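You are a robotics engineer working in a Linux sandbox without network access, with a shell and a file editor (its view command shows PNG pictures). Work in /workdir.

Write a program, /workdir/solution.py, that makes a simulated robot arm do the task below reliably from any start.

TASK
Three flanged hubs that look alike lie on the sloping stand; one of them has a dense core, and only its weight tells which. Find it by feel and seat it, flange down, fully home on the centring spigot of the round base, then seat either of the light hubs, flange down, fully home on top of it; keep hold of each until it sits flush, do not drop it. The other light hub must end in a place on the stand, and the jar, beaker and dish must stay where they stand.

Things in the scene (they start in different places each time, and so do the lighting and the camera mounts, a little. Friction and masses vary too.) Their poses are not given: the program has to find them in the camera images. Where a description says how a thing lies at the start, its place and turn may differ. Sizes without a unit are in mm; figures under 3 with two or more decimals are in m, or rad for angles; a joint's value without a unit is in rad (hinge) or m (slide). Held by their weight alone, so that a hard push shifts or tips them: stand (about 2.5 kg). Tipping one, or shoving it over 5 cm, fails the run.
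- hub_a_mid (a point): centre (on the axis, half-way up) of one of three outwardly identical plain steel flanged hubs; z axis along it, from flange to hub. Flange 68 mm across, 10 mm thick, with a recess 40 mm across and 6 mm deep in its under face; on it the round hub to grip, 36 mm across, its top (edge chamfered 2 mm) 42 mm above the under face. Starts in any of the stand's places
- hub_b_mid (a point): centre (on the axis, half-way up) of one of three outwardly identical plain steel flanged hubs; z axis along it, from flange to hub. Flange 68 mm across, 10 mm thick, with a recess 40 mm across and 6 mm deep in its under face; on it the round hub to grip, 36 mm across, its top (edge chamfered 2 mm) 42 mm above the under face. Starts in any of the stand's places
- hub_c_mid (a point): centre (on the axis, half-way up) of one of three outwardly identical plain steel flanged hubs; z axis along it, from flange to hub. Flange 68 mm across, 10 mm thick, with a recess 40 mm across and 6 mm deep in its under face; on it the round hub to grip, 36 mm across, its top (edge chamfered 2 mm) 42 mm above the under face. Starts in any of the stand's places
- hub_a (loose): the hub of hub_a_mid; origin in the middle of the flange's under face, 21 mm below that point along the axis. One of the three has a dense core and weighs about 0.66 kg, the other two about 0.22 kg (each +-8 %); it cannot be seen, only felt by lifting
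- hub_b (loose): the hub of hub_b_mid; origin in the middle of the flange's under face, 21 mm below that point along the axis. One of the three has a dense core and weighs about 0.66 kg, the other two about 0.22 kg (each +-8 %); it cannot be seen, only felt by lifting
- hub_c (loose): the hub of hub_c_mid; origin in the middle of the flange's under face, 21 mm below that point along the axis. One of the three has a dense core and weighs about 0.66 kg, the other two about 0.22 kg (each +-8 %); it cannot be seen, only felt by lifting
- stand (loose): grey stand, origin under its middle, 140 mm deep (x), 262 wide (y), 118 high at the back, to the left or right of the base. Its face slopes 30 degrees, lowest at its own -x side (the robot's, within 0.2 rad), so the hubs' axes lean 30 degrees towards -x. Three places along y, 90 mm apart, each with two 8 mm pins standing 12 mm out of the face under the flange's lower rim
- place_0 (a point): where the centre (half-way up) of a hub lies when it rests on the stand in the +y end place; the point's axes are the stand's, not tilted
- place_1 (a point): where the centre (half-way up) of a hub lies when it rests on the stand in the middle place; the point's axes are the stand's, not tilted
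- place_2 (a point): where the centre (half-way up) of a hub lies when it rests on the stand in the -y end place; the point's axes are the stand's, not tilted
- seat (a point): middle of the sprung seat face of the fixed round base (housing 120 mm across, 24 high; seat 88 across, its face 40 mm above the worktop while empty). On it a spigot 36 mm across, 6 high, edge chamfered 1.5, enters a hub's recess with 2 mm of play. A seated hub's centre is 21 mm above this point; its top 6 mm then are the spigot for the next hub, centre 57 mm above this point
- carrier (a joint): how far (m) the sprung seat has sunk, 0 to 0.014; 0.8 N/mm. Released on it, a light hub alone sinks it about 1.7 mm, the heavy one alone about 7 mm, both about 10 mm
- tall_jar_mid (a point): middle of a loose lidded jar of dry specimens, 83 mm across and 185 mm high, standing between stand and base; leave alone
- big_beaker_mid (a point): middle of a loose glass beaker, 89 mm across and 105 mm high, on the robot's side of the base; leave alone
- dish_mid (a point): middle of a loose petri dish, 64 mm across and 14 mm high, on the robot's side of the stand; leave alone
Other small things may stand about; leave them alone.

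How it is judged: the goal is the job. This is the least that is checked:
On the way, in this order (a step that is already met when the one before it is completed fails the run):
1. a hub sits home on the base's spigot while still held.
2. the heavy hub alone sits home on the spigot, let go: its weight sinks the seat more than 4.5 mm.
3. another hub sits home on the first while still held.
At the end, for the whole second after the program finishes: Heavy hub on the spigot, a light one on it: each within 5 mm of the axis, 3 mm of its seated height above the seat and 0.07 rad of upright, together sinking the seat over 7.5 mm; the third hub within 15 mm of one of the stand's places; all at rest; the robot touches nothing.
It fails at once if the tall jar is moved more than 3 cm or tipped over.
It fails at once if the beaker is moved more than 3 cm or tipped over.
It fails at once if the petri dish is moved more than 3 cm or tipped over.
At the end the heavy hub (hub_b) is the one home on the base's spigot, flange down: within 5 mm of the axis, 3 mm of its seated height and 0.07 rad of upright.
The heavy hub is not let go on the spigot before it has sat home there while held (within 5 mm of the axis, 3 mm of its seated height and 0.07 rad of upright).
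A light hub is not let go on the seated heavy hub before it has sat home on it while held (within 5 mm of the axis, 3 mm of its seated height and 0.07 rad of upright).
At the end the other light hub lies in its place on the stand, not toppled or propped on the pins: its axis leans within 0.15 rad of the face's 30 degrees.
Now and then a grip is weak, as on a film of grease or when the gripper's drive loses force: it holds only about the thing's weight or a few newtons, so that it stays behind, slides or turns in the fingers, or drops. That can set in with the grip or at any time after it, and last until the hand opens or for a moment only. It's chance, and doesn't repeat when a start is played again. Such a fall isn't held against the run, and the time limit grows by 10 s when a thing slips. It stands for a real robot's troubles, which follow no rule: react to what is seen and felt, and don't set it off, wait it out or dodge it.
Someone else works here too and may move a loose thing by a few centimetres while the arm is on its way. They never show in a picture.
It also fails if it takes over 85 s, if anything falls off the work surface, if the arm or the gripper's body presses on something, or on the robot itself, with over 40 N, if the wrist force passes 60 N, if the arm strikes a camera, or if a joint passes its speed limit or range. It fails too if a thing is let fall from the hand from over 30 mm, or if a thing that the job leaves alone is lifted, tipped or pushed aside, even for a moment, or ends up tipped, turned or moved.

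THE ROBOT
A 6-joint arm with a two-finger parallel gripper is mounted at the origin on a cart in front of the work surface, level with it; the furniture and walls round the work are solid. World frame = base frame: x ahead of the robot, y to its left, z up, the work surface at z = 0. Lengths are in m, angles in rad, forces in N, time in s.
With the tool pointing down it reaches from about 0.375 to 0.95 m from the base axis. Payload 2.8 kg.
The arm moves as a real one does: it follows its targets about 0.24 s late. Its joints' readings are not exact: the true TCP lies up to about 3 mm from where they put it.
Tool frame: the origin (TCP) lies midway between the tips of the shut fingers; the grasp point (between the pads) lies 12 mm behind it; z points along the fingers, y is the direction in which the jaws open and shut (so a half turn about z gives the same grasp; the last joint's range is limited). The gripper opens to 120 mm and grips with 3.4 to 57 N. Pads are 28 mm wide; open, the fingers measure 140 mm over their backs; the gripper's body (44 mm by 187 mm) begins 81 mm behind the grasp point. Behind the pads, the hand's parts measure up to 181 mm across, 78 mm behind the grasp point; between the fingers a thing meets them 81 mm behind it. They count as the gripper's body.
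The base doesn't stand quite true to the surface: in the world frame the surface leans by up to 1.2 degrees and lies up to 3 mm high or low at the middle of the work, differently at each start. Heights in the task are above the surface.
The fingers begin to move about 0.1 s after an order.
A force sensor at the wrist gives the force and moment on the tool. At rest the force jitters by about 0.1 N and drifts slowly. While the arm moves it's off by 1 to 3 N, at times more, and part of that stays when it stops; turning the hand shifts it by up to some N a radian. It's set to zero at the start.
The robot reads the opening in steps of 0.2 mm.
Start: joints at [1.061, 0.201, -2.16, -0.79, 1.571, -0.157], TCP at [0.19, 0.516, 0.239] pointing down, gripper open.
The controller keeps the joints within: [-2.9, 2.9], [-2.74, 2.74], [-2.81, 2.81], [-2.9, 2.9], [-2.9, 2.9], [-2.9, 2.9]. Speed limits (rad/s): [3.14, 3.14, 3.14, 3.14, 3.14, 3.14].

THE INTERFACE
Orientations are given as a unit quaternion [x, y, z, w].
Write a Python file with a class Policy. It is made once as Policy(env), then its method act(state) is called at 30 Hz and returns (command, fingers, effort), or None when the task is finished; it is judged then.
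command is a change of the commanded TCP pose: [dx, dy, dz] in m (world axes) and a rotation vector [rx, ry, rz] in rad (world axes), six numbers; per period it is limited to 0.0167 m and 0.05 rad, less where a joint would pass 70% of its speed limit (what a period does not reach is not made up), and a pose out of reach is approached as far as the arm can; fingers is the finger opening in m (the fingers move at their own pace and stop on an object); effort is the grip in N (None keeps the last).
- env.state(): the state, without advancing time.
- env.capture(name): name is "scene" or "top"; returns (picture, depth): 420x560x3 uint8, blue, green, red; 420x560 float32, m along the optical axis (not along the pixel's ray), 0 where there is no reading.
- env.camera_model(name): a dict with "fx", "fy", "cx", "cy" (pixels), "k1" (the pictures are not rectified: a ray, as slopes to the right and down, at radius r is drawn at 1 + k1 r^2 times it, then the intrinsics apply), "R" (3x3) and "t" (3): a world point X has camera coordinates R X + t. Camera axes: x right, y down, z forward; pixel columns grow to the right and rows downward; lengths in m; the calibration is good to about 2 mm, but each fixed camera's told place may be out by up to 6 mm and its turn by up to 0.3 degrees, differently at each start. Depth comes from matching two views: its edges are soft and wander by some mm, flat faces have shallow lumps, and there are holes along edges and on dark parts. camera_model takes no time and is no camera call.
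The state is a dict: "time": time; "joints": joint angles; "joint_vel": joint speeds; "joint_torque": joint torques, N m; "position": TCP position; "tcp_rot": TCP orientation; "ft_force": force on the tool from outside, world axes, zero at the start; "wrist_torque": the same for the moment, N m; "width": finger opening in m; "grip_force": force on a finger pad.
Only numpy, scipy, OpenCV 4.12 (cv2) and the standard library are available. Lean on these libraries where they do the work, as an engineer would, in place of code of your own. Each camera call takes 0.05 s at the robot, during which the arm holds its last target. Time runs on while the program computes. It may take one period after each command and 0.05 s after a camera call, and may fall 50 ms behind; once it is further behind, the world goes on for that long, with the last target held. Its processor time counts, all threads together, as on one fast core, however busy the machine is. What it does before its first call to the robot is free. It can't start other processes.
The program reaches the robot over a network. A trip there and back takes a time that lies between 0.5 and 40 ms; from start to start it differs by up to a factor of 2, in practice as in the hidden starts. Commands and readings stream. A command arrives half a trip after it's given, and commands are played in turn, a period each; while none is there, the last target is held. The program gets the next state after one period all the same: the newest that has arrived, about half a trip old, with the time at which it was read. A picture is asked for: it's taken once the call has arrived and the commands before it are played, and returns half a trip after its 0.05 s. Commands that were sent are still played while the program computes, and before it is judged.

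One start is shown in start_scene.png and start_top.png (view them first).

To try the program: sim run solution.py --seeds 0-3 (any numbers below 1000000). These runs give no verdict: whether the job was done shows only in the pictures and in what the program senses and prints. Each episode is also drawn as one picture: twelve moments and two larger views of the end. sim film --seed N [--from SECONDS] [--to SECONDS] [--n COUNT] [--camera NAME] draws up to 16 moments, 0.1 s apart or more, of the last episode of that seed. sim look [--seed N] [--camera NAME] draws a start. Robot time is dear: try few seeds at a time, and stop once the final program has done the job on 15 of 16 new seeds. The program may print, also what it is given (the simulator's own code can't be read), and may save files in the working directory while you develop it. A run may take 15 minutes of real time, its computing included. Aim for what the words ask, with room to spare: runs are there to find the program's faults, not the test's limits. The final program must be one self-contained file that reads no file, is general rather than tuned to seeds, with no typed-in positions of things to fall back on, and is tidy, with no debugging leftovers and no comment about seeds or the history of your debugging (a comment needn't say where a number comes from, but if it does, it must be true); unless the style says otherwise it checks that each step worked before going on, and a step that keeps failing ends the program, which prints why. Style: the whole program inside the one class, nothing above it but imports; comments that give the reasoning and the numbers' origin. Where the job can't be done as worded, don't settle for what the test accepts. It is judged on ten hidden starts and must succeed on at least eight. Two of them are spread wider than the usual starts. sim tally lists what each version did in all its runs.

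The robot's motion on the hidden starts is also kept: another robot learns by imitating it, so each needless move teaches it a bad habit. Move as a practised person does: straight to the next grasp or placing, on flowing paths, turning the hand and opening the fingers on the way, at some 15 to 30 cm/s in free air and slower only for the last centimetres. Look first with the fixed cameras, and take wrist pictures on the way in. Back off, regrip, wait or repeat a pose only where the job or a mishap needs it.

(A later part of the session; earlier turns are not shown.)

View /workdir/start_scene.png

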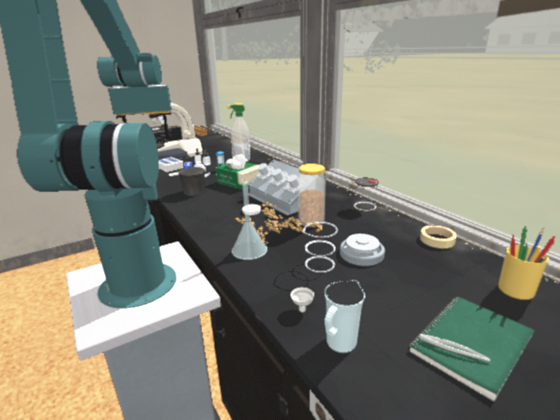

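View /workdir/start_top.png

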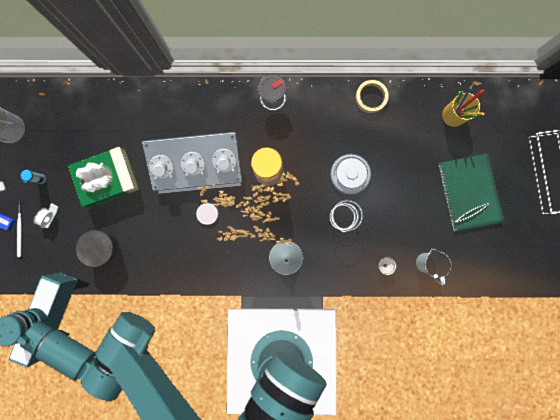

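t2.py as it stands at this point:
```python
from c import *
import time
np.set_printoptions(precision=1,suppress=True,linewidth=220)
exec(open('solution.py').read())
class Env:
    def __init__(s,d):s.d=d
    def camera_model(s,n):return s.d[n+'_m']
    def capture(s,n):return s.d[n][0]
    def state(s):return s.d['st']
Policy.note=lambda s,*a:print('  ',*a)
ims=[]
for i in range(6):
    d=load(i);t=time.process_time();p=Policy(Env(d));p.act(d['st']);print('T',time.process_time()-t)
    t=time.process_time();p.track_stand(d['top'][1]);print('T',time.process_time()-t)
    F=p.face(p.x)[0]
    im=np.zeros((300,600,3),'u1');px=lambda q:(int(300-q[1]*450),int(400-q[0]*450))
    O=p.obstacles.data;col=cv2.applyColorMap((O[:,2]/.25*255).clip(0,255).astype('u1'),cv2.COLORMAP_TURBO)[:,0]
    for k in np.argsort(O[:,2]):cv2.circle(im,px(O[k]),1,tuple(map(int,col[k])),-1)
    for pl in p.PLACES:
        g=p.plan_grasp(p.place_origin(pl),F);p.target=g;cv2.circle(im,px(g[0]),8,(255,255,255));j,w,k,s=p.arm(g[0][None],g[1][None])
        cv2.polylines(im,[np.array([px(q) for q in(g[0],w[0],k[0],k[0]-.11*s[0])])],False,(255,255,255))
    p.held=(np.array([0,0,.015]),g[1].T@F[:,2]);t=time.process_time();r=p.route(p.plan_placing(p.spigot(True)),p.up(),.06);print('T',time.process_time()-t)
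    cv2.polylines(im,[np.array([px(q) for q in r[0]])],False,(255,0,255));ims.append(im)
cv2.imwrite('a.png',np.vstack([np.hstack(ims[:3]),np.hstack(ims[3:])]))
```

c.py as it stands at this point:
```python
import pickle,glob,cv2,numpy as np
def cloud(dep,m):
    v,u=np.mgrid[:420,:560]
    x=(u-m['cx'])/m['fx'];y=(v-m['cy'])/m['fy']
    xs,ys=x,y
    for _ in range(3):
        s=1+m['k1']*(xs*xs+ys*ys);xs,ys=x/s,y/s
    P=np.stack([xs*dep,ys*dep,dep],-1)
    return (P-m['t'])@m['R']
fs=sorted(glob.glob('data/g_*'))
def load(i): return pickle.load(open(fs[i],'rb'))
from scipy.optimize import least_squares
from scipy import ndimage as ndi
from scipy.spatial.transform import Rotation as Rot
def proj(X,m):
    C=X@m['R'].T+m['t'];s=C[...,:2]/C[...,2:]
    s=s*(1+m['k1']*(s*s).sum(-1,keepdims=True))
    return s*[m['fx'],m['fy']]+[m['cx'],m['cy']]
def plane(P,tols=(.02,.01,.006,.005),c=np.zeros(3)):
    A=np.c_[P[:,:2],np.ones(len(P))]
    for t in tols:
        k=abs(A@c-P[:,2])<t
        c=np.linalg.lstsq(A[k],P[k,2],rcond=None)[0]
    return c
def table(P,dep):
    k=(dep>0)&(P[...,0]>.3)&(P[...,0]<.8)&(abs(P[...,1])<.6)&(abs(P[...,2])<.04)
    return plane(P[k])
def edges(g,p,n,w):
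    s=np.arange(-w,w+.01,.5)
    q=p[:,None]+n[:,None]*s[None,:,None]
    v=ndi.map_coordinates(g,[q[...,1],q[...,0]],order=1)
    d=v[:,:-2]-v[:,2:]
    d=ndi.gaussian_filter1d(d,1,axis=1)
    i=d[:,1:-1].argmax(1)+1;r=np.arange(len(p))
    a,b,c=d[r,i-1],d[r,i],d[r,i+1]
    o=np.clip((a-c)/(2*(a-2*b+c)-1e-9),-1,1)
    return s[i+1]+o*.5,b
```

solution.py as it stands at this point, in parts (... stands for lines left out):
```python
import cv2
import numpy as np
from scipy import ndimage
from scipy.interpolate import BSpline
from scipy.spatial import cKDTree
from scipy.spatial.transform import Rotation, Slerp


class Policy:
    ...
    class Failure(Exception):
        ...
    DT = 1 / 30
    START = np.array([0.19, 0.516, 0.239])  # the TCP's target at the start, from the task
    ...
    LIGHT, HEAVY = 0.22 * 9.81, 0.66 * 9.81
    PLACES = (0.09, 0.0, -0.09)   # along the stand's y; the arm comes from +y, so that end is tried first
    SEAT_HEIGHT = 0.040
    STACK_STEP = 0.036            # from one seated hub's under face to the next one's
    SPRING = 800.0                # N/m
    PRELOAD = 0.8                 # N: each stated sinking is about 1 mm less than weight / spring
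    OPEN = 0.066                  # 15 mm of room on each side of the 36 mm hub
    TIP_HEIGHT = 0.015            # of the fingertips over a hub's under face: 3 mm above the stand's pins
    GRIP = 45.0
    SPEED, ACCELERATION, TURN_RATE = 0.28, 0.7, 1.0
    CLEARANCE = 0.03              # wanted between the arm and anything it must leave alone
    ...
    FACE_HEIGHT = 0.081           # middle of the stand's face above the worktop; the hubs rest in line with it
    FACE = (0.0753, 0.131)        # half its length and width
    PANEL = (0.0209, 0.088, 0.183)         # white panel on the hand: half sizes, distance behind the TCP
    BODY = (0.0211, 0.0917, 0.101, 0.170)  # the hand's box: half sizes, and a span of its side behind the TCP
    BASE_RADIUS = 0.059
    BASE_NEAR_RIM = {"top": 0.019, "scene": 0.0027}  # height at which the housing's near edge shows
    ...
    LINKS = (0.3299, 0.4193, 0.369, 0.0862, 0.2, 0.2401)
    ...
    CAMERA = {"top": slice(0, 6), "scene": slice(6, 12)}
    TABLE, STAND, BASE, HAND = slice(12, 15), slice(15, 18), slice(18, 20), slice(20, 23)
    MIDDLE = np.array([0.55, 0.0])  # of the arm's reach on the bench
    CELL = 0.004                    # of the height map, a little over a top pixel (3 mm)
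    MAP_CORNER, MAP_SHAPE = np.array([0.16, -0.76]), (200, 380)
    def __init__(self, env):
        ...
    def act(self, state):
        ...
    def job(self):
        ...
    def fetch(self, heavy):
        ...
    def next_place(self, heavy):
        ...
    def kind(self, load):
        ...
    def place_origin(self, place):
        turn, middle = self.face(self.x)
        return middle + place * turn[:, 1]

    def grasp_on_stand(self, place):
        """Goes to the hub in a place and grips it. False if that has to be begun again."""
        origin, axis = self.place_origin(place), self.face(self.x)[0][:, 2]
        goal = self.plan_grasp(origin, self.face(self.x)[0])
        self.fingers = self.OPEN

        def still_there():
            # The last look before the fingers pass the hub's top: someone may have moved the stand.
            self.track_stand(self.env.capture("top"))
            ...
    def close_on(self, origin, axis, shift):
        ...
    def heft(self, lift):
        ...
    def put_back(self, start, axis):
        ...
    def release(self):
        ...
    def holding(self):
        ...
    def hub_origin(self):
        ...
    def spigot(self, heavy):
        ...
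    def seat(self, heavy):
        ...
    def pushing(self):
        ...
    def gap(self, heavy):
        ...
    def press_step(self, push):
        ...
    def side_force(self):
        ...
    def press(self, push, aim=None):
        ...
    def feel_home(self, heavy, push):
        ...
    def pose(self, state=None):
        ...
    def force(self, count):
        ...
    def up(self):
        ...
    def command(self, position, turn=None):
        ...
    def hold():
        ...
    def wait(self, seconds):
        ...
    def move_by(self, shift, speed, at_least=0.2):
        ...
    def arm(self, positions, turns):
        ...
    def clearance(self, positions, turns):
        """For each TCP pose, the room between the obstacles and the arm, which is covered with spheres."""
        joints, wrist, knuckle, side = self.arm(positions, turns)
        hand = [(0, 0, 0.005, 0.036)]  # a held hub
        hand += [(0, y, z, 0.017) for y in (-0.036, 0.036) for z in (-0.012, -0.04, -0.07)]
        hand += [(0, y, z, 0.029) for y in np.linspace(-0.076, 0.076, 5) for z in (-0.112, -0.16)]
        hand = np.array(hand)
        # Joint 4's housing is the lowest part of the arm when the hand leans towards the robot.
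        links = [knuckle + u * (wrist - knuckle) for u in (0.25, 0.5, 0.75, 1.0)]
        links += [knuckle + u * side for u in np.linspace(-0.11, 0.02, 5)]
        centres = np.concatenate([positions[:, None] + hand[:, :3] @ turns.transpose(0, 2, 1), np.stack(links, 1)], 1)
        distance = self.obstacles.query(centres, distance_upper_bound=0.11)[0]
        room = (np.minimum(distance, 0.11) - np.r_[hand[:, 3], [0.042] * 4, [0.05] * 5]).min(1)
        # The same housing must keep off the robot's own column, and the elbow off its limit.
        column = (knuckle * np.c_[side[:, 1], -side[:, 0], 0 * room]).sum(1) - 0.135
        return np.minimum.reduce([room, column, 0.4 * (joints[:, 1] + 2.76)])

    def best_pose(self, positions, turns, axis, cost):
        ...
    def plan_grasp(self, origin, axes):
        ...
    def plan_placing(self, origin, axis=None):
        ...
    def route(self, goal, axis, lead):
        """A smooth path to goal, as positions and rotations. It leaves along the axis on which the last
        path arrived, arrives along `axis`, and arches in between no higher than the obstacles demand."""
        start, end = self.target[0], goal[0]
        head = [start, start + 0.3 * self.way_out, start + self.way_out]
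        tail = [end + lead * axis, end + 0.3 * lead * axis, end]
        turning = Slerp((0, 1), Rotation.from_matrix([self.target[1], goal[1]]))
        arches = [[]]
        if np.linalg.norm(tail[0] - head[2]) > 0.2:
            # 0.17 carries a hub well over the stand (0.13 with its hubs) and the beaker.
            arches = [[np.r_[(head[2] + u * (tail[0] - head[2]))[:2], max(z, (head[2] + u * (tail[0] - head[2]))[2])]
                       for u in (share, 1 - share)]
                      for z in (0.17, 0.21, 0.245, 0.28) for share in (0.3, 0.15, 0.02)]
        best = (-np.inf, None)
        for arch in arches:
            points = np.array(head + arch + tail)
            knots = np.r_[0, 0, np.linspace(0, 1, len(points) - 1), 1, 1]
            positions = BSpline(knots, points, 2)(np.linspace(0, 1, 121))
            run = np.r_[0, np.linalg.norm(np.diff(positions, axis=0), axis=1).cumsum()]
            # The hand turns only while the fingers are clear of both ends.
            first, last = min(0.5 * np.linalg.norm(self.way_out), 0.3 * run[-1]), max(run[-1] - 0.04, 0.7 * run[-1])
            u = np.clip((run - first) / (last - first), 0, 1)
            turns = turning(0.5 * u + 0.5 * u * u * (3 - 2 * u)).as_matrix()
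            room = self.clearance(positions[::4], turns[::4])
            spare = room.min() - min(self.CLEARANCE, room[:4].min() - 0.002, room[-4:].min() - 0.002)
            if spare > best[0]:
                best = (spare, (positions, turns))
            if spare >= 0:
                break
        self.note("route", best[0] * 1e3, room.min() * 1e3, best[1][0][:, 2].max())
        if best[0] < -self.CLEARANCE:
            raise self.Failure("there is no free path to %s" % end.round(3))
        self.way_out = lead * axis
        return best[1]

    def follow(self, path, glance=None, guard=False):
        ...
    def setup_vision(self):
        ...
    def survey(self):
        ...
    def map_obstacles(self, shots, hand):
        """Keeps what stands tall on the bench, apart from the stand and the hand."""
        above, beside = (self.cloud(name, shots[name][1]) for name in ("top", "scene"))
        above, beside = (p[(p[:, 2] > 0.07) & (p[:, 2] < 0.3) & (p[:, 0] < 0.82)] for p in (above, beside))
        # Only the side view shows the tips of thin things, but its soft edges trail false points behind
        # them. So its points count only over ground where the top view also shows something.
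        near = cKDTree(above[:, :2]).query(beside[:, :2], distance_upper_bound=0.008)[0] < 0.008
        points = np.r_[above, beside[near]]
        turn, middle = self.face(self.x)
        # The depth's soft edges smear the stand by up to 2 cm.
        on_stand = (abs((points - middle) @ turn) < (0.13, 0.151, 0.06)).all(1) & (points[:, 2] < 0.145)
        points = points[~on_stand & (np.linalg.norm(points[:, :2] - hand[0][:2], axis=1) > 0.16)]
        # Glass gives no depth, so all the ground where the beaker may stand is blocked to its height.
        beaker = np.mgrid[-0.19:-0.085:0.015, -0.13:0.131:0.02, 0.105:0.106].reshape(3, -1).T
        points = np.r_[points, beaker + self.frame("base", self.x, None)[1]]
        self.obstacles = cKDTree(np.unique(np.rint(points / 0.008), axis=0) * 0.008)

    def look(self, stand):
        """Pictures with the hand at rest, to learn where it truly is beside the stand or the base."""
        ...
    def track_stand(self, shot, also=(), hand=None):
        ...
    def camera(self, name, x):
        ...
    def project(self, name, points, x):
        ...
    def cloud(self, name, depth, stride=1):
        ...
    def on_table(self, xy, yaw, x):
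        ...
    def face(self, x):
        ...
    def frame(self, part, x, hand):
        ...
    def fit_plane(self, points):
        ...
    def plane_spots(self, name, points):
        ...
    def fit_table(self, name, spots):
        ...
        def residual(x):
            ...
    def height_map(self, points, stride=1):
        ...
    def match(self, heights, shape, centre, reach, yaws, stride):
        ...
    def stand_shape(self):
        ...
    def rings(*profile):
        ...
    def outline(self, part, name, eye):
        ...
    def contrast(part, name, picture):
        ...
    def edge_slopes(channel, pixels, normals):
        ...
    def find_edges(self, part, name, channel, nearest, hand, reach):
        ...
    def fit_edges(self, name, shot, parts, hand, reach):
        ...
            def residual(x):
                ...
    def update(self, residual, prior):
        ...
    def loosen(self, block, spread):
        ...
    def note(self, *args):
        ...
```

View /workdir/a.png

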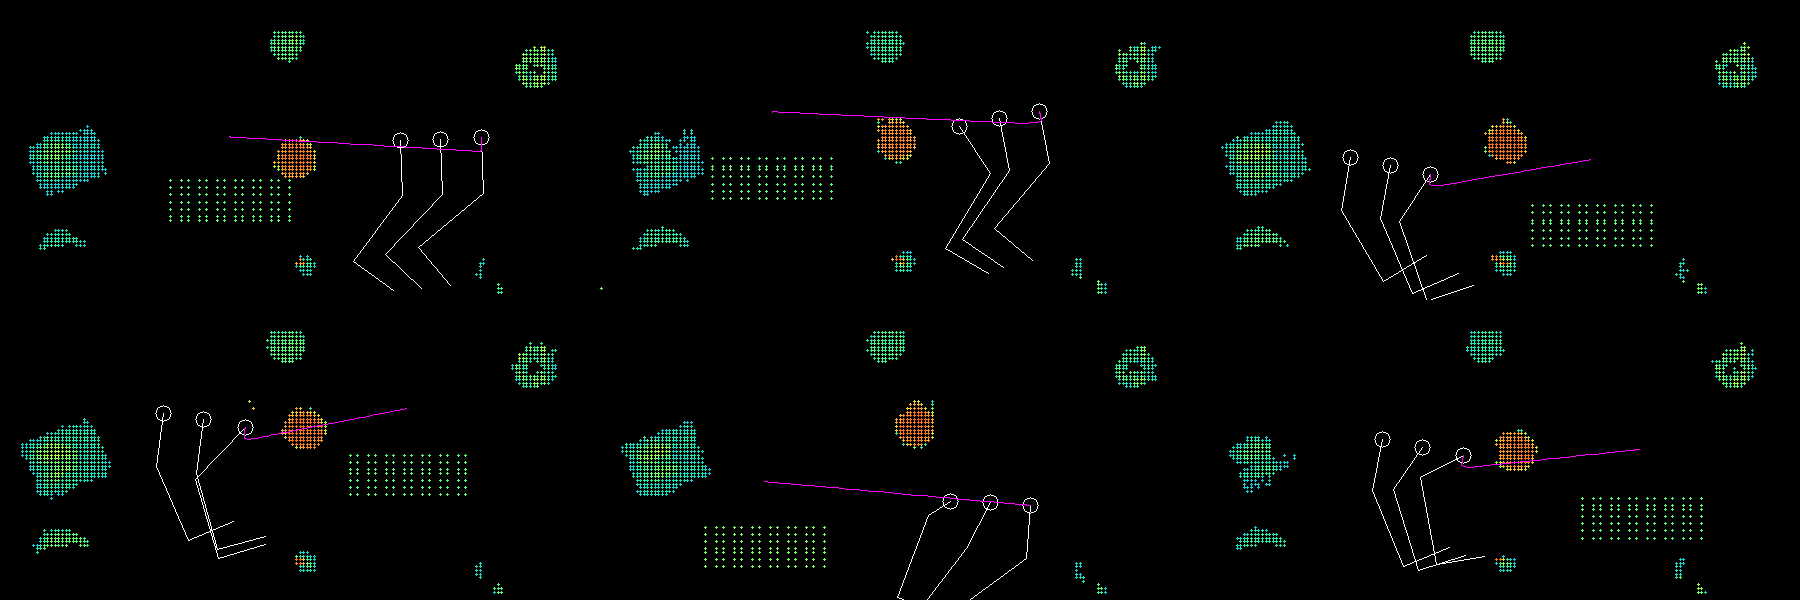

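```bash
cd /workdir; python3 - <<'E'
s=open('solution.py').read()
a=s.index("        above, beside = (self.cloud");b=s.index("        # Glass gives no depth")
s=s[:a]+'''        turn, middle = self.face(self.x)
        above, beside = (self.cloud(name, shots[name][1]) for name in ("top", "scene"))
        above = above[(above[:, 2] > 0.04) & (above[:, 2] < 0.3) & (above[:, 0] < 0.82)]
        # The depth's soft edges smear the stand by up to 2 cm.
        on_stand = (abs((above - middle) @ turn) < (0.13, 0.151, 0.08)).all(1) & (above[:, 2] < 0.145)
        above = above[~on_stand & (np.linalg.norm(above[:, :2] - hand[0][:2], axis=1) > 0.16)]
        # Only the side view shows the tips of thin things, but its soft edges trail false points behind
        # them. So its points count only over ground where the top view also shows something.
        beside = beside[(beside[:, 2] > 0.07) & (beside[:, 2] < 0.3)]
        near = cKDTree(above[:, :2]).query(beside[:, :2], distance_upper_bound=0.006)[0] < 0.006
        points = np.r_[above[above[:, 2] > 0.07], beside[near]]
'''+s[b:]
s=s.replace('''        hand = [(0, 0, 0.005, 0.036)]  # a held hub
''','''        hand = [(x, y, 0.008, 0.015) for x, y, _ in self.rings((0.021, 0))[::2]]  # a held hub's flange
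''')
a=s.index("        arches = [[]]");b=s.index("        best = (-np.inf, None)\n        for arch")
s=s[:a]+'''        arches = [[]]
        if np.linalg.norm(tail[0] - head[2]) > 0.2:
            # Two via points. 0.17 carries a hub well over the stand (0.13 with its hubs) and the beaker;
            # bowing away from the robot keeps the folded arm off its column.
            arches = []
            for height, share, bow in itertools.product((0.17, 0.21, 0.245), (0.3, 0.16, 0.03), (0, 0.06, 0.12)):
                vias = head[2] + np.outer((share, 1 - share), tail[0] - head[2])
                vias[:, :2] *= 1 + bow / np.linalg.norm(vias[:, :2], axis=1, keepdims=True)
                vias[:, 2] = np.maximum(vias[:, 2], height)
                arches.append(list(vias))
            arches.sort(key=lambda arch: np.linalg.norm(np.diff(head + arch + tail, axis=0), axis=1).sum())
'''+s[b:]
s=s.replace("import cv2\n","import itertools\n\nimport cv2\n",1)
open('solution.py','w').write(s)
E
OMP_NUM_THREADS=1 python3 t2.py | grep -v "survey\|track"; cat solution.py wrap.py > dev.py
```

```text
   plan 0 0.39652036587717443 53.006106784483784 [-0.6 -2.3 -2.2]
   route 9.51937147583503 39.51937147583503 0.24499999999999997
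T 0.43562264799999983
T 0.03424204200000003
   plan 0 0.39602049805850986 53.04248658925668 [-0.6 -2.3 -2.2]
   plan 0 0.0 60.0 [-0.8 -2.1 -2.3]
   plan 0 0.0 60.0 [-0.9 -2.  -2.4]
   plan 6 6.588711419943547 -11.830347697230453 [ 0.1 -2.1 -1.5]
Traceback (most recent call last):
  File "/workdir/t2.py", line 22, in <module>
    p.held=(np.array([0,0,.015]),g[1].T@F[:,2]);t=time.process_time();r=p.route(p.plan_placing(p.spigot(True)),p.up(),.06);print('T',time.process_time()-t)
                                                                                ~~~~~~~~~~~~~~^^^^^^^^^^^^^^^^
  File "<string>", line 389, in plan_placing
  File "<string>", line 367, in best_pose
Policy.Failure: there is no room for the hand at [0.6 0.2 0.1]
```

```bash
cd /workdir; python3 - <<'E'
s=open('solution.py').read()
s=s.replace('''        above = above[~on_stand & (np.linalg.norm(above[:, :2] - hand[0][:2], axis=1) > 0.16)]
''','''        above = above[~on_stand & (np.linalg.norm(above[:, :2] - hand[0][:2], axis=1) > 0.16)
                      & (np.linalg.norm(above[:, :2] - self.x[self.BASE], axis=1) > 0.07)]
''').replace("apart from the stand and the hand.","apart from the stand, the base and the hand.")
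open('solution.py','w').write(s)
E
OMP_NUM_THREADS=1 python3 t2.py | grep -v "survey\|track"; cat solution.py wrap.py > dev.py; sim run dev.py --seeds 0-3
```

```text
   plan 0 0.39652036587717443 53.006106784483784 [-0.6 -2.3 -2.2]
   route 9.51937147583503 39.51937147583503 0.24499999999999997
T 0.6863884969999999
T 0.036200877999999825
   plan 0 0.39602049805850986 53.04248658925668 [-0.6 -2.3 -2.2]
   plan 0 0.0 60.0 [-0.8 -2.1 -2.3]
   plan 0 0.0 60.0 [-0.9 -2.  -2.4]
   plan 4 0.44172009927921835 32.295273588995855 [ 0.1 -2.1 -1. ]
   route 2.1424695865534944 32.142469586553496 0.16999999999999998
T 0.0225945030000001
   plan 48 1.0037625691629424 55.30305796356338 [-0.5 -2.2 -2.3]
   route -0.1676427047329343 13.886141433868612 0.24499999999999997
T 0.6231257039999998
T 0.032679999000000404
   plan 48 1.0025534892783174 54.994516556414425 [-0.5 -2.2 -2.3]
   plan 0 0.1256637061435917 60.0 [-0.6 -2.1 -2.3]
   plan 0 0.0 60.0 [-0.7 -2.  -2.4]
   plan 6 0.31415926535897915 30.673089354717092 [ 0.3 -1.8 -1.5]
   route 9.51755251572249 39.51755251572249 0.16999999999999998
T 0.0250054930000001
   plan 0 0.323081736521287 60.0 [ 0.5 -2.2 -0.9]
   route 30.0 60.0 0.23900000000000005
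T 0.8062368759999998
T 0.05328786700000032
   plan 0 0.3221985123999928 60.0 [ 0.5 -2.2 -0.9]
   plan 0 0.0 36.228984222385535 [ 0.4 -2.3 -1. ]
   plan 24 0.6492624817418906 30.159883827005547 [ 0.3 -2.4 -1.1]
   plan 6 0.31415926535897937 30.456316401996215 [-0.4 -2.2 -1.8]
   route 1.0503595867061566 31.050359586706154 0.24499999999999997
T 0.048795521999999814
   plan 0 0.3341596416459907 58.1321754423867 [ 0.4 -2.  -1.1]
   route 29.815965002426754 59.81596500242675 0.23900000000000005
T 0.609760563
T 0.04362366800000039
   plan 0 0.33340372758414 58.089887147519654 [ 0.4 -2.  -1.1]
   plan 0 0.0 36.92892631238008 [ 0.3 -2.1 -1.2]
   plan 72 1.2985249634837812 39.05872190636887 [ 0.3 -2.2 -1.1]
   plan 5 0.35043275523580614 36.12160098194653 [-0.3 -1.8 -1.5]
   route 6.352529784274946 36.35252978427494 0.24499999999999997
T 0.07962019899999984
   plan 92 2.6058138571410177 35.49711048287616 [-0.4 -2.6 -0.8]
   route 0.03457103018956326 30.03457103018956 0.24499999999999997
T 0.5486427590000007
T 0.04341332699999967
   plan 92 2.6071163394421637 35.740919618907625 [-0.4 -2.6 -0.8]
   plan 47 1.6768435406150506 27.628014772340393 [-0.6 -2.6 -1.8]
   plan 0 0.2009353514259848 60.0 [-0.9 -2.5 -2.3]
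   plan 4 0.4417200992792183 34.96354930924461 [ 0.4 -2.2 -0.6]
   route 11.350670503117035 41.35067050311703 0.20999999999999996
T 0.024092238999999793
   plan 0 0.32521175400275604 59.3291127713207 [ 0.4 -2.2 -1.1]
   route 30.0 60.0 0.23900000000000005
T 0.2896650590000007
T 0.05828760599999949
   plan 0 0.32411736644021855 59.81171173835791 [ 0.4 -2.2 -1.1]
   plan 47 1.0351169811473087 31.26013930407187 [ 0.3 -2.3 -0.8]
   plan 94 1.848132902622584 32.58718807646271 [ 0.2 -2.3 -0.6]
   plan 6 0.3141592653589794 60.0 [-0.5 -1.9 -1.3]
   route 2.0000000000000018 30.761487724553415 0.24499999999999997
T 0.12261396799999957
seed 0: ran (28.39 s, 0.1 s of it while the program computed)
  peaks (forces smoothed over 0.04 s; joint_speed as a share of its limit): {'wrist_N': 7.54, 'joint_speed': 0.35}
  printed:
     0.00 plan 0 0.323 60.000 [ 0.5 -2.2 -0.9]
     1.87 glance [ 0.2 -0.2  0.2]
     2.79 at grasp [1.3 0.7 1.2] [-1.1  0.1  1.3]
     4.08 weighed 0.090 [-0.1  0.  -2.2] 2.158
     4.71 plan 0 0.001 49.199 [ 0.4 -2.3 -1. ]
     5.44 glance [0.1 0.  0.1]
     6.38 at grasp [0.1 0.3 0.6] [-1.2  0.3  1.2]
     7.66 weighed 0.000 [ 0.1  0.1 -2.4] 2.158
     8.29 plan 24 0.649 35.191 [ 0.3 -2.4 -1.1]
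     9.03 glance [0.  0.  0.1]
     9.95 at grasp [0.2 0.1 0.3] [-1.4 -0.1  1.2]
    11.23 weighed -0.090 [-0.1  0.1 -6.4] 6.475
    11.23 plan 6 0.314 44.870 [-0.4 -2.2 -1.8]
    15.75 pressed [ 0.4  0.  -6.8] 0.331 [-2.8  1.8  6.6]
    15.95 plan 0 0.338 49.418 [ 0.4 -2.3 -1. ]
    18.98 glance [ 0.1 -0.   0. ]
    19.91 at grasp [-0.4  0.1 -0.7] [-1.2  0.8  1.7]
    21.19 weighed 0.000 [ 0.1 -0.1 -2.2] 2.158
    21.19 plan 6 0.314 52.012 [-0.5 -2.2 -1.9]
    25.96 pressed [ 1.1 -1.  -3.5] 0.802 [-1.8  1.   3.4]
    Done: both hubs are seated.
    /workdir/data/r_1799223717250.pkl
seed 1: ran (15.32 s, 0.12 s of it while the program computed)
  peaks (forces smoothed over 0.04 s; joint_speed as a share of its limit): {'wrist_N': 9.6, 'joint_speed': 0.31}
  printed:
     0.00 plan 48 1.003 49.025 [-0.5 -2.2 -2.3]
     3.43 glance [0.1 0.3 0. ]
     4.35 at grasp [0.1 0.4 2.8] [-1.3 -1.1  1.7]
     5.58 weighed 0.090 [-0.   0.1 -2.1] 2.158
     6.21 plan 0 0.126 60.000 [-0.6 -2.1 -2.3]
     6.94 glance [-0.  -0.1 -0. ]
     7.86 at grasp [ 0.2 -0.3 -0.4] [-1.1 -0.2  1.1]
     9.08 weighed 0.000 [-0.2  0.  -7.2] 6.475
     9.08 plan 6 0.314 43.900 [ 0.3 -1.8 -1.5]
    13.84 pressed [0.2 0.1 0.1] 6.552 [-3.1 -1.   6. ]
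    Stopped: not home
    /workdir/data/r_1799223655643.pkl
seed 2: ran (22.05 s, 0.1 s of it while the program computed)
  peaks (forces smoothed over 0.04 s; joint_speed as a share of its limit): {'wrist_N': 7.07, 'joint_speed': 0.31}
  printed:
     0.00 plan 0 0.334 60.000 [ 0.4 -2.  -1.1]
     2.23 glance [ 0.  -0.   0.2]
     3.16 at grasp [ 1.1 -0.8  0.6] [-1.2  0.3  1.2]
     4.44 weighed 0.090 [-0.   0.1 -6.6] 6.475
     4.44 plan 6 0.314 37.310 [-0.5 -1.8 -1.9]
     9.43 pressed [ 0.5  0.1 -6.4] 0.609 [-2.5  1.6  6.5]
     9.63 plan 72 1.449 33.303 [ 0.3 -2.1 -1.1]
    12.37 glance [0.2 0.4 0.1]
    13.29 at grasp [-0.5  0.8 -0.8] [-1.1  1.2  1.6]
    14.57 weighed -0.090 [ 0.  -0.1 -2.2] 2.158
    14.57 plan 6 0.314 50.584 [-0.4 -1.9 -1.8]
    19.61 pressed [-0.6 -0.4 -4.2] 0.039 [-1.4  1.3  3.4]
    Done: both hubs are seated.
    /workdir/data/r_1799223680552.pkl
seed 3: ran (29.99 s, 0.2 s of it while the program computed)
  peaks (forces smoothed over 0.04 s; joint_speed as a share of its limit): {'wrist_N': 7.48, 'joint_speed': 0.31}
  printed:
     0.00 plan 0 0.396 52.874 [-0.6 -2.3 -2.2]
     3.91 glance [ 0.1 -0.1 -0. ]
     4.83 at grasp [0.  0.9 0.9] [-1.2 -0.3  1.1]
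     6.12 weighed 0.090 [-0.1  0.1 -2.1] 2.158
     6.75 plan 0 0.000 60.000 [-0.8 -2.1 -2.3]
     7.48 glance [-0.  -0.1 -0. ]
     8.42 at grasp [-0.1 -0.1 -0.6] [-1.4  0.2  0.9]
     9.70 weighed 0.000 [ 0.1 -0.1 -1.8] 2.158
    10.33 plan 0 0.000 60.000 [-0.9 -2.  -2.4]
    11.07 glance [ 0.  -0.1 -0. ]
    11.99 at grasp [-0.1  0.2 -0.3] [-1.4  0.2  0.9]
    13.28 weighed -0.090 [ 0.1  0.1 -6.7] 6.475
    13.28 plan 6 0.314 40.490 [ 0.1 -2.1 -1.5]
    18.36 pressed [ 1.7  0.5 -5.7] 1.435 [-3.3 -0.9  6.5]
    18.56 plan 0 0.314 52.140 [-0.6 -2.3 -2.2]
    20.69 glance [0.8 0.7 0.1]
    21.62 at grasp [0.5 0.3 0.4] [-1.2 -0.7  1.5]
    22.90 weighed 0.090 [ 0.1  0.1 -2.3] 2.158
    22.90 plan 6 0.314 45.705 [ 0.1 -2.1 -1.5]
    27.50 pressed [ 0.9  0.2 -4.3] -0.378 [-1.7 -0.3  3.1]
    Done: both hubs are seated.
    /workdir/data/r_1799223710515.pkl
seed 0 drawn, picture: /workdir/pics/film_12_0.png
seed 1 drawn, picture: /workdir/pics/film_12_1.png
seed 2 drawn, picture: /workdir/pics/film_12_2.png
seed 3 drawn, picture: /workdir/pics/film_12_3.png
4 run
```

```bash
cd /workdir; cat > show.py <<'E'
from c import *
import sys
np.set_printoptions(precision=2,suppress=True,linewidth=200)
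d=pickle.load(open(glob.glob('data/r_*%s*'%sys.argv[1])[0],'rb'));a,b=map(float,sys.argv[2:4]);k=int(sys.argv[4]) if len(sys.argv)>4 else 3
for n in d['notes']:
    if len(sys.argv)>5 or a<=float(n[:5])<=b:print(n)
for l in [l for l in d['log'] if a<=l['time']<=b][::k]:
    print('%5.2f'%l['time'],l['position']*1e3,(l['position']-l['p'])*1e3,'F',l['ft_force'],'T',l['wrist_torque'],'%.0f %.1f %.1f'%(l['w']*1e3,l['width']*1e3,l['grip_force']))
E
python3 show.py 655643 7.5 14 3 1; python3 show.py 680552 7.5 10 3 1
```

View /workdir/pics/film_12_0.png

```text
 0.00 survey 0.654 0.664 [{'stand': 72, 'base': 48, 'hand': 49}, {'stand': 64, 'base': 30, 'hand': 56}] [   2.4    1.6   -0.1    1.1   -3.9    2.2    0.2    0.1   -0.7   -0.1    3.1   -0.1  -14.2    1.1   -1.6  631.1 -220.3  182.4  639.1  284.1   -0.1    0.2    0.2]
 0.00 plan 48 1.003 49.025 [-0.5 -2.2 -2.3]
 0.00 route -0.101 13.898 0.245
 3.43 track 0.465 [0.9 0.3 0. ] [-0.1  0.2 -2.7] {'stand': 72}
 3.43 glance [0.1 0.3 0. ]
 4.35 track 0.400 [1.1 0.1 0. ] [ 0.3 -0.1  0.5] {'stand': 72, 'hand': 30}
 4.35 look {'stand': 52, 'hand': 56} [ -13.4    0.2   -0.7  631.1 -220.4  181.7  639.1  283.6   -0.2   -0.3   -1.6]
 4.35 at grasp [0.1 0.4 2.8] [-1.3 -1.1  1.7]
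 4.88 closed [-5.6  0.  14.6] [-0.5 -0.1  0.3] 0.035
 5.58 weighed 0.090 [-0.   0.1 -2.1] 2.158
 6.21 plan 0 0.126 60.000 [-0.6 -2.1 -2.3]
 6.21 route 23.781 53.781 0.148
 6.94 track 0.529 [8.9 0.4 0. ] [-0.  -0.1 -0.7] {'stand': 72}
 6.94 glance [-0.  -0.1 -0. ]
 7.86 track 0.413 [  8.9 -15.5   0. ] [ 0.1 -0.1 -0.3] {'stand': 72, 'hand': 30}
 7.86 look {'stand': 48, 'hand': 56} [ -13.5    0.4   -0.8  631.2 -220.6  181.3  639.1  283.7   -0.2   -0.1   -1.4]
 7.86 at grasp [ 0.2 -0.3 -0.4] [-1.1 -0.2  1.1]
 8.38 closed [ 0.1  0.  14.5] [-2.1 -0.3 -1.1] 0.035
 9.08 weighed 0.000 [-0.2  0.  -7.2] 6.475
 9.08 plan 6 0.314 43.900 [ 0.3 -1.8 -1.5]
 9.08 route 17.119 47.119 0.245
12.45 look {'hand': 56} [ -13.7   -0.1   -0.9  631.2 -220.7  181.1  639.1  283.6   -0.2   -0.4   -0.1]
12.71 hover [ 0.3 -0.2 14.5]
13.84 pressed [0.2 0.1 0.1] 6.552 [-3.1 -1.   6. ]
 7.53 [ 614.73 -224.85  109.47] [-10.43  -3.27  15.63] F [-1.02  0.99  0.93] T [-0.05  0.39  0.01] 66 65.9 0.0
 7.62 [ 618.94 -223.55  102.91] [-6.22 -1.97  9.07] F [-1.13  1.46  1.08] T [-0.05  0.38  0.01] 52 65.9 0.0
 7.72 [ 621.97 -222.43   97.85] [-3.2  -0.85  4.01] F [-0.22  1.28  1.31] T [-0.06  0.39  0.02] 52 62.8 0.0
 7.83 [ 623.68 -221.83   95.35] [-1.49 -0.26  1.51] F [-0.76  2.01  1.87] T [-0.05  0.39  0.03] 52 53.4 0.0
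 8.08 [ 625.06 -221.55   93.87] [-0.24  0.24  0.27] F [-0.53  1.39  1.6 ] T [-0.05  0.39  0.01] 44 51.9 0.0
 8.18 [ 625.16 -221.53   93.67] [-0.23  0.38  0.2 ] F [-0.33  1.46  1.44] T [-0.05  0.39  0.01] 0 49.0 0.0
 8.28 [ 625.26 -221.6    93.44] [-0.13  0.3  -0.03] F [-0.7   1.57  1.51] T [-0.05  0.39  0.01] 0 44.7 0.0
 8.38 [ 624.32 -222.19   92.34] [-0.87 -0.25 -1.78] F [-4.64  0.91 -0.62] T [-0.27  1.27 -0.04] 0 35.2 45.6
 8.48 [ 624.3  -222.16   92.33] [ 0.84  0.11 -7.68] F [-9.76  2.24  4.93] T [0.08 1.76 0.21] 0 35.0 45.0
 8.58 [ 624.3  -222.17   92.33] [ 1.52  0.24 -9.97] F [-9.48  2.56  4.2 ] T [0.14 1.78 0.25] 0 35.0 45.0
 8.68 [ 624.28 -222.17   92.4 ] [ 1.5   0.24 -9.9 ] F [-2.15  1.54 -5.39] T [-0.17  1.32  0.04] 0 35.0 45.0
 8.78 [ 624.51 -222.2    95.41] [ 1.72  0.21 -6.89] F [-0.39  1.02 -5.57] T [-0.25  1.11 -0.01] 0 35.0 45.0
 8.88 [ 623.96 -221.58   98.08] [ 1.18  0.82 -4.22] F [-0.79  1.44 -5.5 ] T [-0.14  1.11  0.04] 0 35.0 45.0
 8.98 [ 623.68 -221.11   99.78] [ 0.9   1.29 -2.52] F [-0.81  1.35 -5.6 ] T [-0.2   1.12  0.01] 0 35.0 45.0
 9.08 [ 623.66 -220.7   100.81] [ 1.47  1.81 -2.56] F [-0.56  1.36 -5.61] T [-0.19  1.11  0.02] 0 35.0 45.0
 9.18 [ 623.45 -220.88  101.29] [ 4.88  2.32 -8.67] F [-0.37  1.65 -5.41] T [-0.16  1.1   0.03] 0 35.0 45.0
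 9.28 [ 622.53 -221.59  101.9 ] [ 10.97   2.94 -20.79] F [-0.13  1.61 -6.03] T [-0.2   1.12  0.02] 0 35.0 45.0
 9.38 [ 620.1  -222.11  105.34] [ 17.87   2.95 -36.39] F [-0.99  1.37 -6.55] T [-0.19  1.13  0.01] 0 35.0 45.0
 9.48 [ 615.42 -223.27  113.81] [  9.37 -15.05 -48.31] F [-0.36  2.07 -6.94] T [-0.18  1.11  0.02] 0 35.0 45.0
 9.58 [ 609.09 -223.97  127.38] [ -5.85 -36.48 -50.91] F [-2.13  0.49 -5.42] T [-0.45  1.35 -0.1 ] 0 35.0 45.0
 9.68 [ 607.09 -219.35  145.58] [-18.09 -53.26 -47.1 ] F [-1.28 -1.39 -5.14] T [-0.45  1.24 -0.12] 0 35.0 45.0
 9.78 [ 610.79 -206.17  163.1 ] [-25.1  -61.97 -42.87] F [-1.29  0.19 -2.84] T [-0.21  1.1  -0.  ] 0 35.0 45.0
 9.88 [ 615.92 -187.09  176.89] [-29.69 -66.22 -40.53] F [-0.69  0.05 -4.54] T [-0.28  1.08 -0.04] 0 35.0 45.0
 9.98 [ 622.74 -165.27  188.34] [-31.28 -69.13 -38.45] F [-0.52  2.33 -7.04] T [-0.15  1.12  0.04] 0 35.0 45.0
10.08 [ 632.82 -143.97  201.91] [-28.28 -73.65 -32.17] F [ 1.57  0.97 -5.29] T [-0.21  0.88 -0.01] 0 35.0 45.0
10.18 [ 641.71 -120.63  212.59] [-25.18 -76.93 -26.8 ] F [-0.28  1.95 -3.56] T [-0.19  0.89 -0.01] 0 35.0 45.0
10.28 [649.69 -96.01 221.43] [-21.75 -79.47 -21.41] F [ 1.75 -0.11 -4.92] T [-0.17  0.82 -0.  ] 0 35.0 45.0
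10.38 [656.57 -70.41 228.42] [-18.3  -81.35 -16.21] F [ 1.14  0.78 -5.43] T [-0.16  0.75  0.  ] 0 35.0 45.0
10.48 [662.23 -44.01 233.46] [-15.07 -82.6  -11.43] F [ 1.85  0.45 -5.71] T [-0.14  0.7  -0.  ] 0 35.0 45.0
10.58 [666.74 -17.1  236.74] [-12.06 -83.36  -6.61] F [ 0.87  2.25 -6.1 ] T [-0.13  0.63 -0.01] 0 35.0 45.0
10.68 [670.2   10.14 238.42] [ -9.08 -83.62  -1.29] F [-0.1   0.12 -5.21] T [-0.12  0.57 -0.01] 0 35.0 45.0
10.78 [672.47  37.5  238.91] [ -6.09 -83.32   5.33] F [ 0.58  3.82 -7.53] T [-0.11  0.56 -0.01] 0 35.0 45.0
10.88 [674.68  64.91 241.28] [ -1.85 -82.16  16.45] F [-0.49  1.33 -5.81] T [-0.09  0.49 -0.01] 0 35.0 45.0
10.98 [675.92  92.09 239.39] [  2.82 -80.    26.02] F [ 1.46  1.   -4.29] T [-0.08  0.35 -0.01] 0 35.0 45.0
11.08 [674.49 118.8  232.2 ] [  6.21 -76.67  32.96] F [-0.96  1.2  -4.33] T [-0.05  0.35 -0.  ] 0 35.0 45.0
11.18 [672.6  144.63 223.53] [ 10.43 -72.26  40.83] F [ 0.74  2.09 -5.37] T [-0.03  0.25 -0.01] 0 35.0 45.0
11.28 [669.26 169.25 212.11] [ 13.53 -67.99  47.15] F [ 1.39  3.35 -5.65] T [-0.01  0.2  -0.01] 0 35.0 45.0
11.38 [664.52 192.26 198.01] [ 14.96 -64.43  51.63] F [ 1.12  1.65 -5.69] T [-0.    0.16 -0.02] 0 35.0 45.0
11.48 [658.95 213.85 181.99] [ 14.3  -58.19  52.78] F [ 1.11  2.21 -7.35] T [-0.    0.12 -0.02] 0 35.0 45.0
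11.58 [652.96 234.22 164.63] [ 11.44 -47.44  50.68] F [ 0.3   2.46 -6.27] T [ 0.05  0.05 -0.02] 0 35.0 45.0
11.68 [646.01 251.81 146.01] [  5.28 -31.8   46.07] F [ 0.23  1.43 -7.28] T [ 0.1   0.03 -0.03] 0 35.0 45.0
11.78 [640.55 265.15 128.56] [ -0.04 -18.47  39.8 ] F [ 1.99  3.33 -7.97] T [ 0.14  0.07 -0.02] 0 35.0 45.0
11.88 [638.82 273.22 114.12] [ -1.64 -10.4   34.09] F [-0.09  3.14 -6.01] T [ 0.12  0.08 -0.02] 0 35.0 45.0
11.98 [639.69 277.67 101.19] [-0.69 -5.95 27.96] F [ 2.19  0.86 -7.21] T [ 0.06 -0.05 -0.02] 0 35.0 45.0
12.08 [639.8  280.45  89.67] [-0.5  -3.17 21.52] F [ 2.11  2.27 -8.67] T [ 0.05 -0.03 -0.02] 0 35.0 45.0
12.18 [639.83 281.93  80.49] [-0.47 -1.69 13.48] F [ 1.23  2.19 -6.85] T [ 0.03 -0.02 -0.03] 0 35.0 45.0
12.28 [639.99 282.82  73.74] [-0.31 -0.8   6.74] F [ 1.6   1.89 -7.62] T [ 0.04 -0.04 -0.02] 0 35.0 45.0
12.38 [639.86 283.22  69.55] [-0.43 -0.4   2.55] F [ 1.45  1.7  -7.69] T [ 0.03 -0.01 -0.02] 0 35.0 45.0
12.64 [640.51 283.81  67.34] [0.22 0.19 0.34] F [ 1.34  1.91 -6.7 ] T [ 0.03 -0.02 -0.02] 0 35.0 45.0
12.74 [640.45 283.81  66.99] [0.27 0.09 1.99] F [ 1.22  1.74 -6.59] T [ 0.03 -0.02 -0.03] 0 35.0 45.0
12.84 [640.48 283.83  66.83] [0.38 0.07 4.82] F [ 1.41  2.   -6.72] T [ 0.02 -0.   -0.03] 0 35.0 45.0
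12.94 [640.6  283.92  66.  ] [0.54 0.16 6.4 ] F [ 1.85  2.09 -6.26] T [ 0.04 -0.03 -0.02] 0 35.0 45.0
13.04 [640.44 284.14  63.89] [0.41 0.37 5.86] F [ 1.2   2.35 -5.2 ] T [ 0.15  0.   -0.02] 0 35.0 45.0
13.14 [640.   284.44  61.32] [-0.01  0.65  5.39] F [ 1.7   3.67 -5.85] T [ 0.32 -0.08 -0.03] 0 35.0 45.0
13.24 [639.94 284.4   59.33] [-0.04  0.61  5.35] F [ 0.91  2.6  -4.99] T [0.23 0.18 0.  ] 0 35.0 45.0
13.34 [640.13 284.33  57.59] [0.17 0.53 4.56] F [-0.    2.09 -3.94] T [0.16 0.44 0.02] 0 35.0 45.0
13.44 [640.23 284.22  55.78] [0.33 0.43 3.29] F [-1.24  1.32 -2.71] T [0.1  0.55 0.04] 0 35.0 45.0
13.54 [640.29 284.14  54.39] [0.51 0.37 2.05] F [-1.31  1.4  -1.53] T [0.05 0.66 0.05] 0 35.0 45.0
13.64 [640.3  284.09  53.43] [0.66 0.36 1.18] F [-1.39  1.12 -1.14] T [0.01 0.71 0.06] 0 35.0 45.0
13.74 [640.3  284.07  52.89] [0.82 0.39 0.71] F [-1.43  0.85 -0.41] T [-0.01  0.76  0.06] 0 35.0 45.0
13.84 [640.3  284.06  52.61] [0.93 0.41 0.42] F [-1.78  0.85 -0.65] T [-0.04  0.81  0.07] 0 35.0 45.0
 0.00 survey 0.629 0.711 [{'stand': 72, 'base': 48, 'hand': 45}, {'stand': 42, 'base': 32, 'hand': 45}] [   0.6   -1.5   -0.2   -3.2   -0.2   -2.7    1.7    0.5    1.2    2.7    0.6    0.4    3.4   16.4   -1.1  630.8  215.5 -158.9  645.7 -241.8    0.2    0.     0.7]
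 0.00 plan 0 0.334 60.000 [ 0.4 -2.  -1.1]
 0.00 route 30.000 60.000 0.239
 2.23 track 0.551 [1.2 8.5 0. ] [-0.1  0.  -2.2] {'stand': 64}
 2.23 glance [ 0.  -0.   0.2]
 3.16 track 0.497 [1.3 8.4 0. ] [ 0.3 -0.4 -1.4] {'stand': 49, 'hand': 30}
 3.16 look {'stand': 29, 'hand': 28} [   3.7   16.9   -1.   631.   215.2 -160.7  646.1 -241.8   -0.6    0.4    0.4]
 3.16 at grasp [ 1.1 -0.8  0.6] [-1.2  0.3  1.2]
 3.74 closed [-0.4  0.  14.7] [-4.9 -2.3  2.1] 0.035
 4.44 weighed 0.090 [-0.   0.1 -6.6] 6.475
 4.44 plan 6 0.314 37.310 [-0.5 -1.8 -1.9]
 4.44 route 9.080 39.080 0.245
 7.91 look {'hand': 56} [   3.8   16.3   -0.8  631.   214.9 -160.7  646.  -242.    -0.6    0.8   -0.7]
 8.20 hover [ 0.   0.2 11.6]
 9.43 pressed [ 0.5  0.1 -6.4] 0.609 [-2.5  1.6  6.5]
 9.63 plan 72 1.449 33.303 [ 0.3 -2.1 -1.1]
 9.63 route 2.000 29.566 0.245
12.37 track 0.243 [1.  9.1 0. ] [0.1 0.4 1.1] {'stand': 49}
12.37 glance [0.2 0.4 0.1]
13.29 track 0.354 [0.9 0.6 0. ] [-0.2 -0.  -1.1] {'stand': 72, 'hand': 35}
13.29 look {'stand': 43, 'hand': 50} [   3.9   16.7   -0.6  630.9  215.3 -158.7  646.2 -241.9   -0.1    0.3    0.3]
13.29 at grasp [-0.5  0.8 -0.8] [-1.1  1.2  1.6]
13.88 closed [13.2  0.  16.3] [-4.3  1.   1.5] 0.035
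14.57 weighed -0.090 [ 0.  -0.1 -2.2] 2.158
14.57 plan 6 0.314 50.584 [-0.4 -1.9 -1.8]
14.57 route 7.873 37.873 0.245
18.04 hover [ 0.1  0.1 14.8]
19.61 pressed [-0.6 -0.4 -4.2] 0.039 [-1.4  1.3  3.4]
 7.51 [ 645.77 -238.28   90.64] [-0.74  4.66 25.46] F [ 1.23 -0.01 -6.67] T [-0.07 -0.02 -0.  ] 0 35.0 45.0
 7.61 [ 645.85 -240.24   80.11] [-0.67  2.65 17.49] F [ 0.67  0.07 -5.07] T [-0.03 -0.01  0.01] 0 35.0 45.0
 7.71 [ 646.05 -241.47   72.17] [-0.47  1.42  9.55] F [ 0.12  0.12 -6.52] T [-0.03 -0.03 -0.  ] 0 35.0 45.0
 7.81 [ 645.99 -242.06   66.64] [-0.53  0.83  4.02] F [-0.36  0.18 -6.19] T [-0.01 -0.    0.01] 0 35.0 45.0
 7.91 [ 646.22 -242.5    64.2 ] [-0.3   0.39  1.58] F [-0.17  0.29 -5.99] T [-0.01 -0.01  0.01] 0 35.0 45.0
 8.20 [ 646.53 -243.03   62.61] [0.04 0.01 1.  ] F [ 0.33  0.49 -5.61] T [-0.01 -0.01  0.  ] 0 35.0 45.0
 8.30 [ 646.51 -243.04   62.44] [0.05 0.14 3.82] F [ 0.19  0.62 -5.65] T [-0.01 -0.01  0.  ] 0 35.0 45.0
 8.40 [ 646.63 -243.15   62.07] [0.17 0.03 6.18] F [ 0.54  0.55 -5.46] T [-0.01 -0.03  0.  ] 0 35.0 45.0
 8.50 [ 646.41 -242.98   60.12] [-0.05  0.18  6.18] F [ 0.51 -0.01 -5.81] T [-0.02 -0.01  0.  ] 0 35.0 45.0
 8.60 [ 646.29 -243.01   57.53] [-0.18  0.11  6.32] F [ 0.54  0.39 -6.4 ] T [-0.01 -0.    0.  ] 0 35.0 45.0
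 8.70 [ 646.64 -243.23   55.68] [ 0.16 -0.15  6.72] F [ 0.59  0.34 -5.72] T [-0.02 -0.02  0.  ] 0 35.0 45.0
 8.80 [ 646.57 -243.18   53.24] [ 0.08 -0.14  6.54] F [ 0.39  0.33 -5.54] T [-0.02 -0.02  0.  ] 0 35.0 45.0
 8.90 [ 646.52 -243.05   50.85] [ 0.02 -0.03  5.86] F [-0.78  1.14 -4.22] T [0.07 0.19 0.01] 0 35.0 45.0
 9.00 [ 646.9  -243.2    49.08] [ 0.41 -0.2   4.64] F [-1.84  1.33 -2.47] T [0.15 0.3  0.02] 0 35.0 45.0
 9.10 [ 646.93 -243.18   47.15] [ 0.51 -0.22  2.92] F [-2.11  1.5  -1.24] T [0.22 0.41 0.02] 0 35.0 45.0
 9.20 [ 646.94 -243.17   45.84] [ 0.62 -0.26  1.8 ] F [-2.21  1.89 -0.63] T [0.26 0.48 0.02] 0 35.0 45.0
 9.30 [ 646.94 -243.17   45.1 ] [ 0.74 -0.33  1.  ] F [-2.3   1.65  0.2 ] T [0.27 0.5  0.01] 0 35.0 45.0
 9.40 [ 646.95 -243.16   44.67] [ 0.87 -0.39  0.4 ] F [-2.41  1.91  0.76] T [0.27 0.5  0.02] 0 35.0 45.0
 9.50 [ 646.95 -243.16   44.47] [ 0.87 -0.39  0.2 ] F [-2.31  1.83  0.7 ] T [0.27 0.49 0.02] 66 35.0 45.0
 9.60 [ 647.12 -243.28   44.57] [ 1.04 -0.51  0.3 ] F [ 0.01 -0.08  0.24] T [0.   0.03 0.  ] 66 37.1 0.0
 9.70 [ 647.89 -243.77   45.43] [ 1.84 -0.91 -4.31] F [0.79 0.02 1.02] T [-0.02 -0.02  0.  ] 66 58.1 0.0
 9.80 [ 647.62 -243.63   45.05] [  1.6   -0.56 -17.12] F [0.45 0.08 0.35] T [-0.01 -0.    0.  ] 66 65.1 0.0
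 9.90 [ 647.61 -243.55   45.2 ] [  1.67  -0.16 -36.33] F [0.55 0.23 0.26] T [-0.02 -0.04  0.01] 66 65.9 0.0
10.00 [ 646.98 -243.33   50.63] [ -6.72   2.41 -55.34] F [-0.6   0.74  0.26] T [-0.01  0.   -0.  ] 66 65.9 0.0
```

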